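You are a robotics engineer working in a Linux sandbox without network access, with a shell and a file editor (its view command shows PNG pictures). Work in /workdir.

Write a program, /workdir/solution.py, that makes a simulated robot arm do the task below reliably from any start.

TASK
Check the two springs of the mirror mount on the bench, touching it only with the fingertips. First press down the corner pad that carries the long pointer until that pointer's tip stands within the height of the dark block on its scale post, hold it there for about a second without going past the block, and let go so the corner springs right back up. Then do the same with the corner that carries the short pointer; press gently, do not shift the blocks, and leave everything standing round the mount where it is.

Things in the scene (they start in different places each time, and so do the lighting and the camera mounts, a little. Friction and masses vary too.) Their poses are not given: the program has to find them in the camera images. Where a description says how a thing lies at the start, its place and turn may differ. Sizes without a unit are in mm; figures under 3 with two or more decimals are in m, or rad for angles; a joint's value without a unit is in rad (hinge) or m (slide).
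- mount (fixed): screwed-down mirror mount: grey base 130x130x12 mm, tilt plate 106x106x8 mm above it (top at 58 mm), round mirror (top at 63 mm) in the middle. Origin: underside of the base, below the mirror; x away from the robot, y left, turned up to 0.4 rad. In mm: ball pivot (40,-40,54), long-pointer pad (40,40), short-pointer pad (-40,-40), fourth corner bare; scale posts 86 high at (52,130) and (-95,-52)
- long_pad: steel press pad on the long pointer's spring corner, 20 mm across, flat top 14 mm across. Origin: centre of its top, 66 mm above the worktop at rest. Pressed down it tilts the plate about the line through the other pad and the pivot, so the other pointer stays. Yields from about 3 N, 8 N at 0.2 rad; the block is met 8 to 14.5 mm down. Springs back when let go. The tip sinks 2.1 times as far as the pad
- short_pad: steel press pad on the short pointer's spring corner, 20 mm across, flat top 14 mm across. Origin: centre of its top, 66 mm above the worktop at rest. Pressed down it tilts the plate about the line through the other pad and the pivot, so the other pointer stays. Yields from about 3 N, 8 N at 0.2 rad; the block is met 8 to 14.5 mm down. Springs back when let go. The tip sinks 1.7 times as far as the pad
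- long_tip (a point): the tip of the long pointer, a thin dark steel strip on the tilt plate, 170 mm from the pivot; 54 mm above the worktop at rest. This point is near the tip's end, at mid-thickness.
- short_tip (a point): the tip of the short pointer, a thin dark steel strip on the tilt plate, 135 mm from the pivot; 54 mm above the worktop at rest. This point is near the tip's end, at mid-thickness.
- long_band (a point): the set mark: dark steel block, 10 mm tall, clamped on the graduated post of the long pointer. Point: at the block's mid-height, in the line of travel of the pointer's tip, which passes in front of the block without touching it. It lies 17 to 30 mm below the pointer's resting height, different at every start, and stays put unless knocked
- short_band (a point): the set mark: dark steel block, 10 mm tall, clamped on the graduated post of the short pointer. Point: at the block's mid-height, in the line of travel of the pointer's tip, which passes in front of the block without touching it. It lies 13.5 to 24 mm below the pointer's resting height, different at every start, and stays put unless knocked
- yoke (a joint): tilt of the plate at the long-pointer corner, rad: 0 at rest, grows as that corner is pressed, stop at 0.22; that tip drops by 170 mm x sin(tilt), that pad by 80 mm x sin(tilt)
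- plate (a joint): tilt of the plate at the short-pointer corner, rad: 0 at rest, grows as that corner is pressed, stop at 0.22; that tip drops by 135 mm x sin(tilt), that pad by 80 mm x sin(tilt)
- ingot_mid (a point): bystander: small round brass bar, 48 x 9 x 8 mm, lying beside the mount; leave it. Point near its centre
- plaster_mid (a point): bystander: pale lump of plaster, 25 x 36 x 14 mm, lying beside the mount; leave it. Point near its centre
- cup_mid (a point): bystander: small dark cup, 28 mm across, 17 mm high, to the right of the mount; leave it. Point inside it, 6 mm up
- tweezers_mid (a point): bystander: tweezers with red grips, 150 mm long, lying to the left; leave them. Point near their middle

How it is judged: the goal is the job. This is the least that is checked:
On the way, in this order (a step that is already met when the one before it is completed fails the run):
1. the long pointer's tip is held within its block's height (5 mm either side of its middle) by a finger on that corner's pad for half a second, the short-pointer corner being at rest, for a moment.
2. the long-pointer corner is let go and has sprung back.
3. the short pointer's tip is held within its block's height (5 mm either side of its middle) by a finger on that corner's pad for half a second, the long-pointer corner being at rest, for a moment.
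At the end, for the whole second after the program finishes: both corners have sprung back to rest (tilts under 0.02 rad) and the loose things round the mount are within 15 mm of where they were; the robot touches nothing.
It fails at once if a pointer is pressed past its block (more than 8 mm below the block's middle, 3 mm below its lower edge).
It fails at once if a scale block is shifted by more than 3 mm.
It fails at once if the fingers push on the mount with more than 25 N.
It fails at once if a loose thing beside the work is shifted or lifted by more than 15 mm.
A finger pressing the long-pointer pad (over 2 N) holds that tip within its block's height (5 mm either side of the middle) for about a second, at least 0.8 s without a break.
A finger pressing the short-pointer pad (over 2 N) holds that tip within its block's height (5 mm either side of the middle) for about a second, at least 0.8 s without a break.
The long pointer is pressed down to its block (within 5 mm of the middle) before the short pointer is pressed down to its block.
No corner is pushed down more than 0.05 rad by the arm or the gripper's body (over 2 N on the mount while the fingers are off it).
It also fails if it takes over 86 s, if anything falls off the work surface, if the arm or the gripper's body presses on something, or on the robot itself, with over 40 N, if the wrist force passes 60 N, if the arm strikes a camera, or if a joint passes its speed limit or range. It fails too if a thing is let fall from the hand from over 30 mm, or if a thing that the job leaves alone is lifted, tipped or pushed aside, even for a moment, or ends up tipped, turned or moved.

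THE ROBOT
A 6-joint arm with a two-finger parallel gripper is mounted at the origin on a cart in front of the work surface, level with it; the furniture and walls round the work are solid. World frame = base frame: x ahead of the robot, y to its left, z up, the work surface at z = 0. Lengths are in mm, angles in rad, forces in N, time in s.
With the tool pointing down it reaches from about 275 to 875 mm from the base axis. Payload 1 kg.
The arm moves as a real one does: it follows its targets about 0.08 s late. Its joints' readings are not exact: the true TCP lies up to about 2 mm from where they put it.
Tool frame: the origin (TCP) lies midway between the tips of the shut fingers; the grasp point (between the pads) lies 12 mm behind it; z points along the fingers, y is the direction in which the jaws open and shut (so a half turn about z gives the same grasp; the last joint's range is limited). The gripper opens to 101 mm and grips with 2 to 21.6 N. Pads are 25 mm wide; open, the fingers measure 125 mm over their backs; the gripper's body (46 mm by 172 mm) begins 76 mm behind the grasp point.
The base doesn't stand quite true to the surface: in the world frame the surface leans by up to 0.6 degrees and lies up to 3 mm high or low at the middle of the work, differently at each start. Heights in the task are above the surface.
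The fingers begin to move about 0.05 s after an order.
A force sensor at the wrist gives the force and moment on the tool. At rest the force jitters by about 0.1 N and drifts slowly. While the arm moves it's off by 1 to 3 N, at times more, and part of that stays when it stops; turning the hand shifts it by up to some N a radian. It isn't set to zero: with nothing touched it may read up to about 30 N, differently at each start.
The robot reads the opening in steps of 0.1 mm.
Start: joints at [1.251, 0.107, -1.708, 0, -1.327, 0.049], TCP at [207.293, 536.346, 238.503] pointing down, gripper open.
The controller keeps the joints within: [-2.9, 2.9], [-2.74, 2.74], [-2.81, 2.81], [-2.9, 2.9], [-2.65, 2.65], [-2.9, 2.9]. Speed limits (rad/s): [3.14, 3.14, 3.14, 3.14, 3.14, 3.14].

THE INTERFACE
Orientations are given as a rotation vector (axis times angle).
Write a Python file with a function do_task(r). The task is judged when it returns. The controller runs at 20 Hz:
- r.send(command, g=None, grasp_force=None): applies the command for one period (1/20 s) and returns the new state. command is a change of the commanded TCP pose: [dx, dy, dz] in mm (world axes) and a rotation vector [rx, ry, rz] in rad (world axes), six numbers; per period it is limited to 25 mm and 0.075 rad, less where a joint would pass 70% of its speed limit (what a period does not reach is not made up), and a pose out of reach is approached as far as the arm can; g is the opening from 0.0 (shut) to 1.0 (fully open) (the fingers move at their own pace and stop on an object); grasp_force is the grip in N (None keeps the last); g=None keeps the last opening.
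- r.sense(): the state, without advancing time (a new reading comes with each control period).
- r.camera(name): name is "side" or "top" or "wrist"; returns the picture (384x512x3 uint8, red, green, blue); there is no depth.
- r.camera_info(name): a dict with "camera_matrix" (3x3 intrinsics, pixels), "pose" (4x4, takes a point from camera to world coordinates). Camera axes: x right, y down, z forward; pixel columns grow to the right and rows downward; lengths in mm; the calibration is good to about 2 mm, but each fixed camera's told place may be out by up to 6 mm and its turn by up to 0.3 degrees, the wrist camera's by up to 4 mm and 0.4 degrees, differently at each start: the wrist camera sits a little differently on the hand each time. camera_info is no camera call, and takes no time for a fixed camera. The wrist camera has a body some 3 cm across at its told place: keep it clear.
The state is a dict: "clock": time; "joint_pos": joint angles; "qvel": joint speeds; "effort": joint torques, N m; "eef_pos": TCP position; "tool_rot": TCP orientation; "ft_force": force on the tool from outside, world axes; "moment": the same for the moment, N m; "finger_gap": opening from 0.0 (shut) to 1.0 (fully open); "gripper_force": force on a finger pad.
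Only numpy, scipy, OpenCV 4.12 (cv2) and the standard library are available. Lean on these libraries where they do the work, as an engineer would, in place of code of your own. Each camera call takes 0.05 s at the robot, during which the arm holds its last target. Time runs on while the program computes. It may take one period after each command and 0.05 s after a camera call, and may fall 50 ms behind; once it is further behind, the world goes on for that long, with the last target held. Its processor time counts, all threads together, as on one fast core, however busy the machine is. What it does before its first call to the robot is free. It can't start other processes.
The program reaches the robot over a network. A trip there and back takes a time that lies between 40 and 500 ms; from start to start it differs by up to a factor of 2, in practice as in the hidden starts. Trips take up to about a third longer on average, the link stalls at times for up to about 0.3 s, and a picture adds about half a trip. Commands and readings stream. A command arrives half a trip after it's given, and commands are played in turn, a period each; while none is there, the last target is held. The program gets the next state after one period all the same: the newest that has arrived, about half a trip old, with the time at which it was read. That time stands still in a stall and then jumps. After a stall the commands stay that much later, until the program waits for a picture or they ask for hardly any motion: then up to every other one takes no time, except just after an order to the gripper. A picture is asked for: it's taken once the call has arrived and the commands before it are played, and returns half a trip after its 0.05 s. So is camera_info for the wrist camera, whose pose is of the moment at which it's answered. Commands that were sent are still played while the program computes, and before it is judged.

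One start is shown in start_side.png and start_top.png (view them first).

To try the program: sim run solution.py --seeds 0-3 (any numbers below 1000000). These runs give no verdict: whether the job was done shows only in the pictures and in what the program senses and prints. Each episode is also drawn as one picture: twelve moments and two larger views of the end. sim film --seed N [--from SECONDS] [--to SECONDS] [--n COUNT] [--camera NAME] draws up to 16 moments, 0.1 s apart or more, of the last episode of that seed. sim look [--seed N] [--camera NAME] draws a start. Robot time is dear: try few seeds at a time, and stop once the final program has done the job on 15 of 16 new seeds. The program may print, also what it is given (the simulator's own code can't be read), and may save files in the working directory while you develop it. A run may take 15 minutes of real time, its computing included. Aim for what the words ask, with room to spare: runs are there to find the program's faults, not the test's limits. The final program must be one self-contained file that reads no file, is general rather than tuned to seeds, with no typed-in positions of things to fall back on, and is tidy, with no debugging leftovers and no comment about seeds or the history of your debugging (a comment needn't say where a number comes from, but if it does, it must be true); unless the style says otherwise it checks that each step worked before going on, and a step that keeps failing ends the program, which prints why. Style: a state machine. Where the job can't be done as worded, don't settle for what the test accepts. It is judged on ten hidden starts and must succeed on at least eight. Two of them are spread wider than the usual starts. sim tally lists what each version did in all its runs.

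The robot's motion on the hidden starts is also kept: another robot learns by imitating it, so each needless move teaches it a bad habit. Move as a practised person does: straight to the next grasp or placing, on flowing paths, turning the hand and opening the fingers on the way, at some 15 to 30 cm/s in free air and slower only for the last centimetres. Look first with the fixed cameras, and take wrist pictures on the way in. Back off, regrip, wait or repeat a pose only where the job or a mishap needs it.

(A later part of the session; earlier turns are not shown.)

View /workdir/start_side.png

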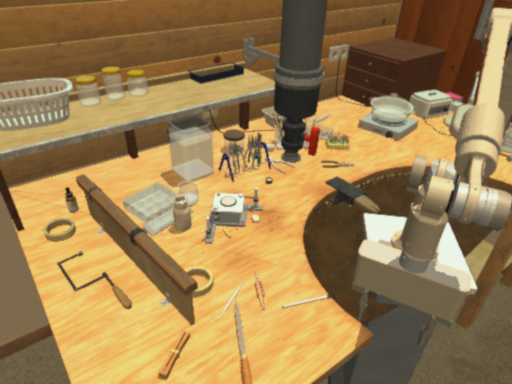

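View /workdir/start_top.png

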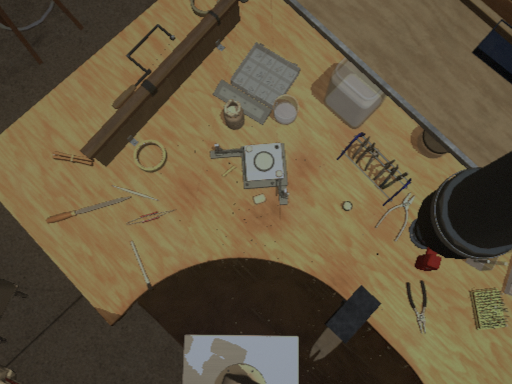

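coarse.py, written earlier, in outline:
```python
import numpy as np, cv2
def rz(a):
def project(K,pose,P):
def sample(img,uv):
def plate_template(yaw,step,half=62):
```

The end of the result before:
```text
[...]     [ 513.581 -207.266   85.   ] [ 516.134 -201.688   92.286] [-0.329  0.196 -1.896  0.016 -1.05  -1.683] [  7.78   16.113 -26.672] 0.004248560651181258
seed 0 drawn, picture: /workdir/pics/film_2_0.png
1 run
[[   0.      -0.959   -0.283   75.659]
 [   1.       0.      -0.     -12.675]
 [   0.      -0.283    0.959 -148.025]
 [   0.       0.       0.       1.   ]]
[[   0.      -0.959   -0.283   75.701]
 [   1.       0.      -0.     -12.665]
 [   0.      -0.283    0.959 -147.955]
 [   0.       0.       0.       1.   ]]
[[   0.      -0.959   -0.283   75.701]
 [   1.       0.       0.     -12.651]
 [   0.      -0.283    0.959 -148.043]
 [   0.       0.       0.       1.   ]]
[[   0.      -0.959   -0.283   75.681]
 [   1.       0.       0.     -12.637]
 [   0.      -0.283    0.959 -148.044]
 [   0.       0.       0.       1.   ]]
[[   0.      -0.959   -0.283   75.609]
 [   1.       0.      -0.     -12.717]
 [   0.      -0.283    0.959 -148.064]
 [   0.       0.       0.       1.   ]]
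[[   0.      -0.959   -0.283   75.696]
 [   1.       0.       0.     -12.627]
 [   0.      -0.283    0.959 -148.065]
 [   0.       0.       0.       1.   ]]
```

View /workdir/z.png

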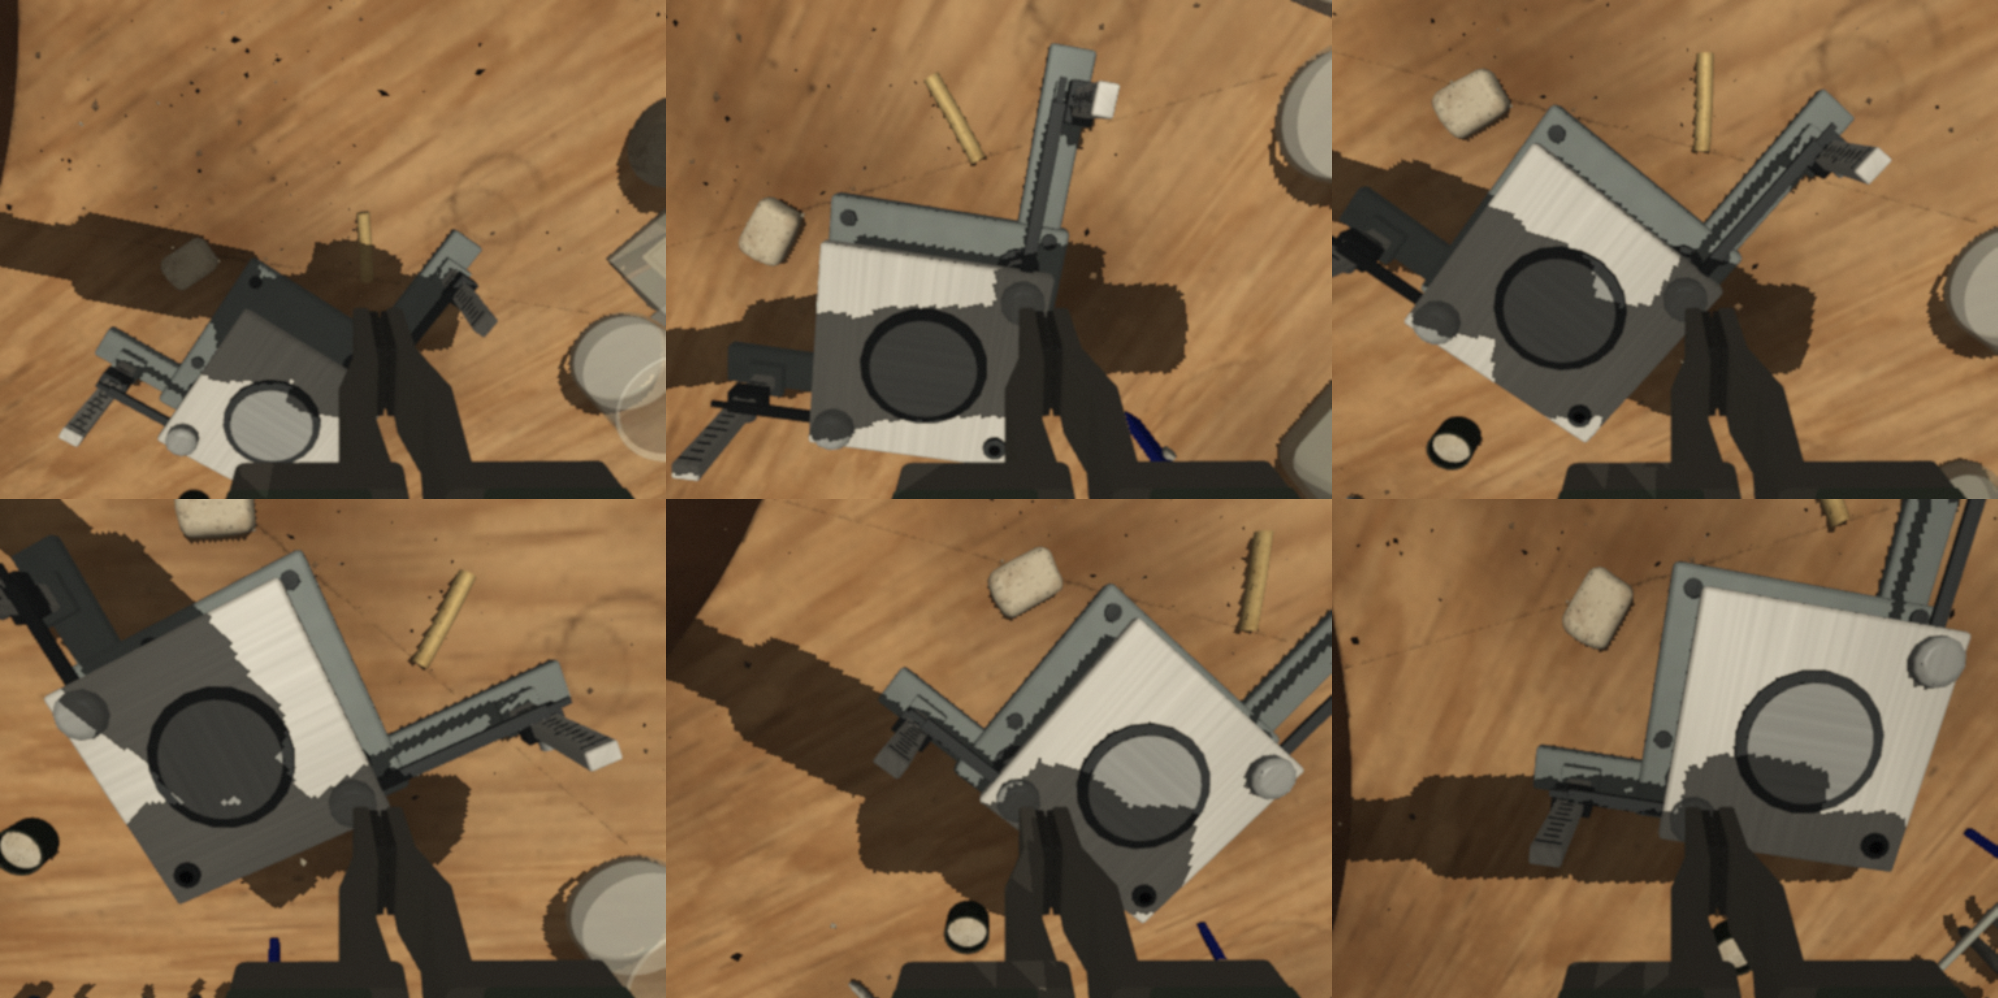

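```bash
cd /workdir; python3 -c "
import pickle,glob,cv2,numpy as np
m,o=pickle.load(open(glob.glob('d/probe*')[0],'rb'))
C=[(0,80,305),(0,360,220),(1,50,320),(1,330,80),(2,385,115),(3,440,175),(4,190,180),(5,180,240)]
I=[]
for k,x,y in C:
  a=cv2.getRectSubPix(o[k][0][:,:,::-1].copy(),(100,100),(x,y))
  a=(255*np.clip(a/200,0,1)**.55).astype(np.uint8)
  I.append(cv2.resize(a,None,fx=5,fy=5,interpolation=cv2.INTER_CUBIC))
cv2.imwrite('z.png',np.vstack([np.hstack(I[:4]),np.hstack(I[4:])]))
"
```

View /workdir/z.png

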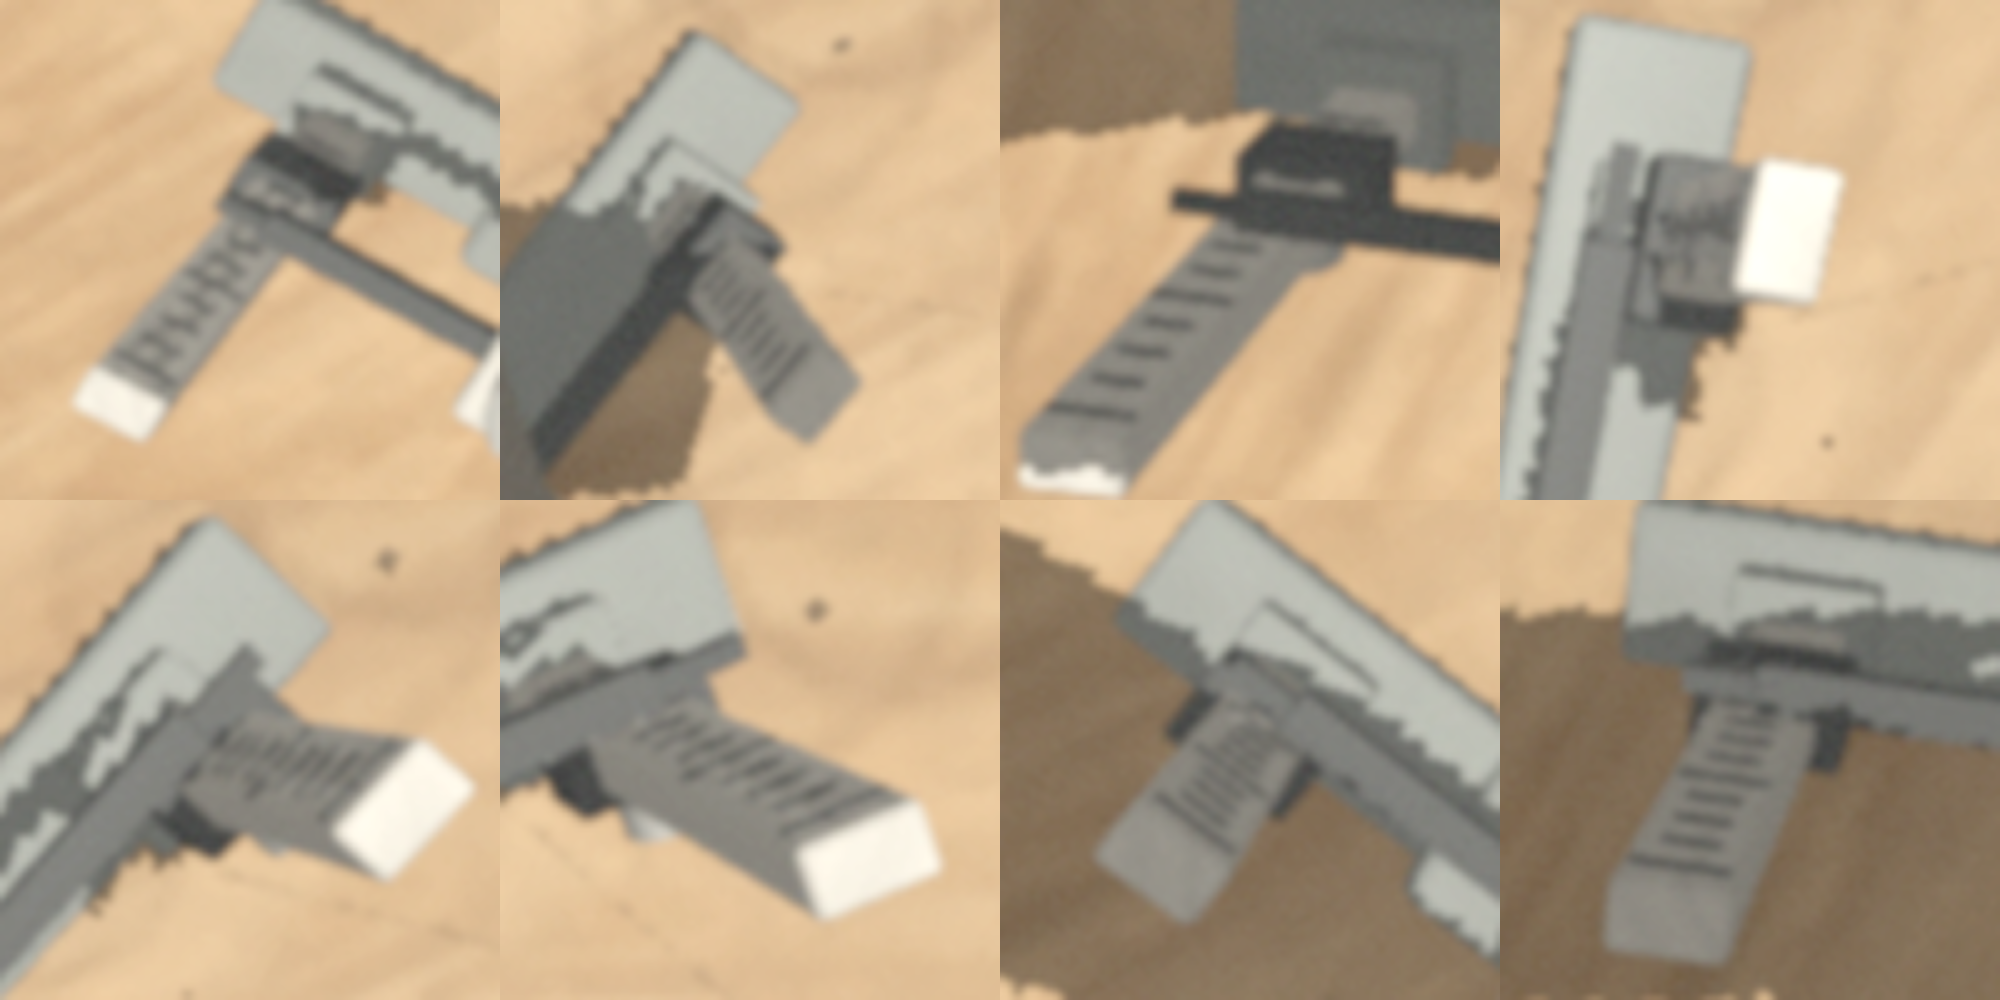

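```bash
cd /workdir; (sed '/^if __name__/,$d' coarse.py; cat <<'E'
from scipy.spatial.transform import Rotation as Rot
import pickle
def down(a): return rz(a)@np.diag([1.,-1,-1])
def do_task(r):
    np.set_printoptions(precision=3,suppress=True)
    s=r.sense(); print(s['eef_pos'],s['tool_rot']); ci=r.camera_info('top'); top=r.camera('top')
    v,x,y,yaw,_=find(top,ci['camera_matrix'],ci['pose']); print(v,x,y,yaw)
    M=lambda p: rz(yaw)@np.array(p,float)+[x,y,0]
    for k in range(8): s=r.send([0]*6)
    print(s['eef_pos'],s['tool_rot'])
    cur=[np.array([207.293, 536.346, 238.503]),Rot.from_matrix(down(1.202))]
    def go(p,R,g=0.):
        dr=(R*cur[1].inv()).as_rotvec(); dp=p-cur[0]
        n=int(max(np.linalg.norm(dp)/10,np.linalg.norm(dr)/.04,10))
        u=np.linspace(0,1,n+1); w=np.diff(3*u*u-2*u**3)
        for k in w: r.send(np.r_[dp*k,dr*k],g)
        cur[0],cur[1]=p,R
    a=yaw+np.radians(135); d=min(a,np.arctan2(y,x)+2.6)
    R=Rot.from_rotvec(np.radians(29)*np.array([-np.sin(a),np.cos(a),0]))*Rot.from_matrix(down(d))
    p=M((-129,147,235))-R.apply([75.7,-12.6,-148])
    go(p,R)
    im=r.camera('wrist'); c=r.camera_info('wrist')
    for k in range(8): s=r.send([0]*6)
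    print(p,s['eef_pos'],(Rot.from_rotvec(s['tool_rot'])*R.inv()).as_rotvec(),s['joint_pos'],R.apply([0,0,1]))
    im2=r.camera('wrist'); c2=r.camera_info('wrist')
    T=np.eye(4);T[:3,:3]=Rot.from_rotvec(s['tool_rot']).as_matrix();T[:3,3]=s['eef_pos']
    print((np.linalg.inv(T)@c2['pose'])[:3,3], c['pose'][:3,3]-c2['pose'][:3,3])
    pickle.dump(((x,y,yaw),[(im,c,s),(im2,c2,s)]),open(f'd/look_{int(x)}_{int(y)}.pkl','wb'))
E
) > probe.py; sim run probe.py --seeds 1-4; python3 -c "
import pickle,glob,cv2,numpy as np
I=[cv2.resize(pickle.load(open(f,'rb'))[1][0][0][:,:,::-1],None,fx=2,fy=2,interpolation=cv2.INTER_CUBIC) for f in sorted(glob.glob('d/look*'))]
cv2.imwrite('z.png',np.vstack([np.hstack(I[:2]),np.hstack(I[2:])]))"
```

View /workdir/z.png

```text
seed 1: ran (5.97 s, 0.1 s of it while the program computed)
  peaks (forces smoothed over 0.04 s; joint_speed as a share of its limit): {'wrist_N': 0.75, 'joint_speed': 0.34}
  printed:
    [204.491 530.381 225.418] [ 2.582  1.769 -0.032]
    0.9098527431488037 548.0 80.0 0.350000000000001
    [204.322 530.23  225.097] [ 2.581  1.769 -0.033]
    [506.818 127.091 142.256] [506.673 126.977 142.076] [-0.  0. -0.] [ 0.519 -0.15  -2.265 -0.58  -0.806 -1.826] [ 0.44  -0.204 -0.875]
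    [  75.55   -12.555 -148.118] [-0.613 -0.234 -0.29 ]
seed 2: ran (6.41 s, 0.09 s of it while the program computed)
  peaks (forces smoothed over 0.04 s; joint_speed as a share of its limit): {'wrist_N': 0.59, 'joint_speed': 0.23}
  printed:
    [204.62  530.616 231.039] [ 2.586  1.772 -0.02 ]
    0.8659778237342834 578.0 22.0 -0.34999999999999964
    [204.522 530.498 230.878] [ 2.586  1.772 -0.021]
    [576.839  84.547 142.256] [576.909  84.739 142.398] [ 0. -0.  0.] [ 0.438  0.19  -1.918 -0.573 -1.108 -1.287] [ 0.204 -0.44  -0.875]
    [  75.62   -12.639 -147.919] [-0.117  0.188  0.015]
seed 3: ran (7.35 s, 0.08 s of it while the program computed)
  peaks (forces smoothed over 0.04 s; joint_speed as a share of its limit): {'wrist_N': 0.54, 'joint_speed': 0.29}
  printed:
    [204.754 530.744 231.028] [ 2.587  1.772 -0.019]
    0.899746298789978 488.0 -128.0 0.05000000000000071
    [204.64  530.511 230.654] [ 2.586  1.772 -0.02 ]
    [459.79  -74.755 142.567] [459.673 -74.773 142.414] [-0.  0. -0.] [ 0.13  -0.345 -2.417 -0.539 -0.802 -1.885] [ 0.36  -0.325 -0.875]
    [  75.6    -12.576 -148.114] [-0.38  -0.035 -0.344]
seed 4: ran (6.96 s, 0.1 s of it while the program computed)
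  peaks (forces smoothed over 0.04 s; joint_speed as a share of its limit): {'wrist_N': 0.56, 'joint_speed': 0.23}
  printed:
    [204.616 530.734 231.002] [ 2.586  1.772 -0.019]
    0.907215416431427 572.0 30.0 -0.34999999999999964
    [204.451 530.519 230.64 ] [ 2.586  1.772 -0.021]
    [570.839  92.547 142.256] [570.864  92.713 142.267] [ 0. -0.  0.] [ 0.456  0.185 -1.924 -0.57  -1.115 -1.273] [ 0.204 -0.44  -0.875]
    [  75.564  -12.651 -147.994] [-0.061  0.12   0.056]
seed 1 drawn, picture: /workdir/pics/film_6_1.png
seed 2 drawn, picture: /workdir/pics/film_6_2.png
seed 3 drawn, picture: /workdir/pics/film_6_3.png
seed 4 drawn, picture: /workdir/pics/film_6_4.png
4 run
```

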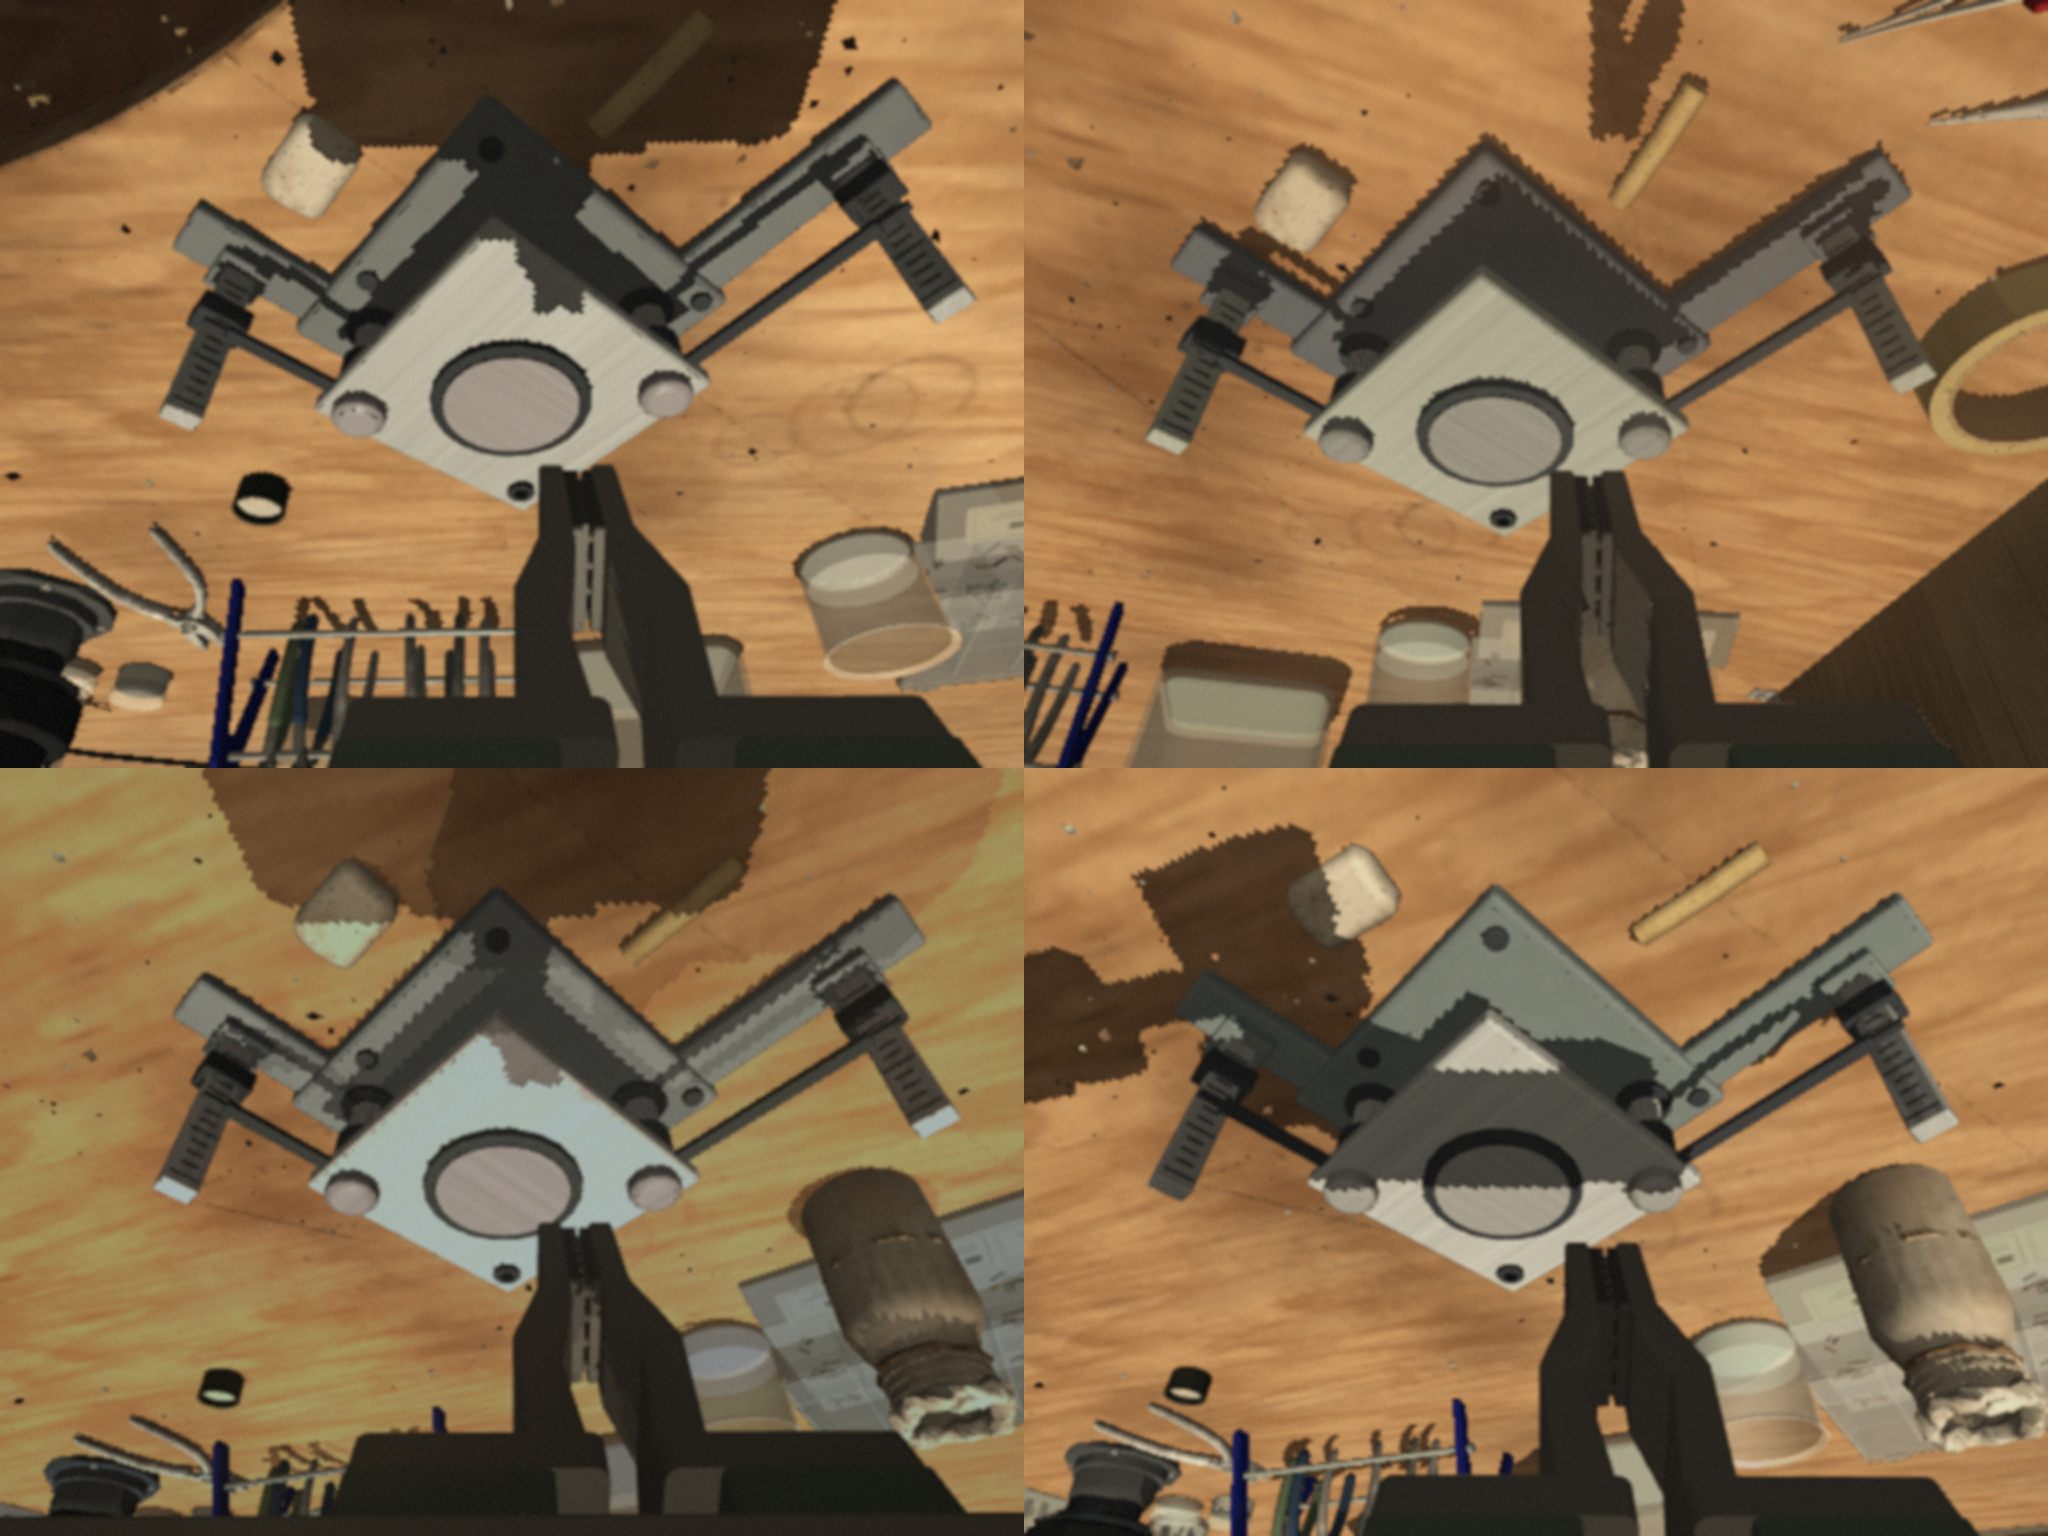

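```bash
cd /workdir; cat > meas.py <<'E'
import pickle,glob,cv2,numpy as np
from scipy.optimize import least_squares
from scipy.spatial.transform import Rotation as Rot
from coarse import *
# hand-picked points (2x picture) for a first pose
files=sorted(glob.glob('d/look*'))
P=np.array([(-40,-40,66),(40,40,66),(0,0,63),(52,130,86),(-95,-52,86),(53,-53,58),(-53,53,58)],float)
U={0:[(358,416),(666,398),(511,405),(953,303),(181,417),(524,510),(492,218)],
   2:[(351,1195-768),(655,1192-768),(502,1191-768),(935,1120-768),(175,1189-768),(508,1291-768),(496,1012-768)]}
rows=[]
for k,u in U.items():
    m,o=pickle.load(open(files[k],'rb')); im,c,s=o[0]; K=c['camera_matrix']
    u=(np.array(u,float)+.5)/2-.5
    ok,rv,tv=cv2.solvePnP(P,u,K,None,flags=cv2.SOLVEPNP_SQPNP); rv,tv=cv2.solvePnPRefineLM(P,u,K,None,rv,tv)
    T=np.eye(4);T[:3,:3]=cv2.Rodrigues(rv)[0];T[:3,3]=tv[:,0];pose=np.linalg.inv(T)
    print(K,(project(K,pose,P)-u).round(1),pose[:3,3],(c['pose']@T).round(3),m)
    S=8
    big=cv2.resize((255*np.clip(im[:,:,::-1]/220,0,1)**.6).astype(np.uint8),None,fx=S,fy=S,interpolation=cv2.INTER_CUBIC)
    def line(a,b,col=(0,255,0)):
        p=((project(K,pose,[a,b])+.5)*S-.5).astype(int); cv2.line(big,tuple(map(int,p[0])),tuple(map(int,p[1])),col,1)
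    def box(c,h,col=(0,255,0)):
        import itertools
        V=list(itertools.product([-1,1],repeat=3))
        for a in V:
            for b in V:
                if np.abs(np.subtract(a,b)).sum()==2: line(np.add(c,np.multiply(a,h)),np.add(c,np.multiply(b,h)),col)
    box((0,0,54),(53,53,4));box((0,0,6),(65,65,6));box((52,130,48),(4,6,38));box((-95,-52,48),(6,4,38))
    line((40,53,54),(40,130,54),(0,0,255));line((-53,-40,54),(-95,-40,54),(0,0,255))
    cv2.imwrite(f'o{k}.png',big[350:2200,500:4000][::2,::2] if 0 else big[250:2150,550:4000])
a=cv2.imread('o0.png');b=cv2.imread('o2.png')
cv2.imwrite('z.png',np.vstack([np.hstack([a[500:1500,:1000],a[50:1050,2450:3450]]),np.hstack([b[500:1500,:1000],b[200:1200,2450:3450]])]))
E
python3 meas.py
```

View /workdir/z.png

View /workdir/o2.png

```text
[[354.01638399   0.         257.52511131]
 [  0.         354.01638399 188.49753968]
 [  0.           0.           1.        ]] [[-0.2  1.9]
 [ 0.9  0.6]
 [ 0.2 -0.8]
 [-0.2 -0.6]
 [-0.5 -1.5]
 [-0.1 -0.9]
 [ 0.   1.3]] [-127.5456527   142.68443709  238.65063225] [[ 9.98000e-01 -6.60000e-02 -3.00000e-03  4.88869e+02]
 [ 6.60000e-02  9.98000e-01 -3.00000e-03 -1.20857e+02]
 [ 3.00000e-03  3.00000e-03  1.00000e+00 -3.94900e+00]
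 [ 0.00000e+00  0.00000e+00  0.00000e+00  1.00000e+00]] (np.float64(488.0), np.float64(-128.0), np.float64(0.05000000000000071))
[[354.01638399   0.         257.52511131]
 [  0.         354.01638399 188.49753968]
 [  0.           0.           1.        ]] [[-0.6  1.5]
 [ 0.4  0.6]
 [ 0.3 -0.8]
 [ 0.2 -0.7]
 [ 0.  -1.2]
 [-0.3 -0.7]
 [-0.1  1.1]] [-136.67833376  145.81129834  236.29341139] [[ 9.45000e-01  3.28000e-01  8.00000e-03  5.80554e+02]
 [-3.28000e-01  9.45000e-01  2.00000e-03  2.94180e+01]
 [-7.00000e-03 -4.00000e-03  1.00000e+00 -1.45400e+00]
 [ 0.00000e+00  0.00000e+00  0.00000e+00  1.00000e+00]] (np.float64(572.0), np.float64(30.0), np.float64(-0.34999999999999964))
```

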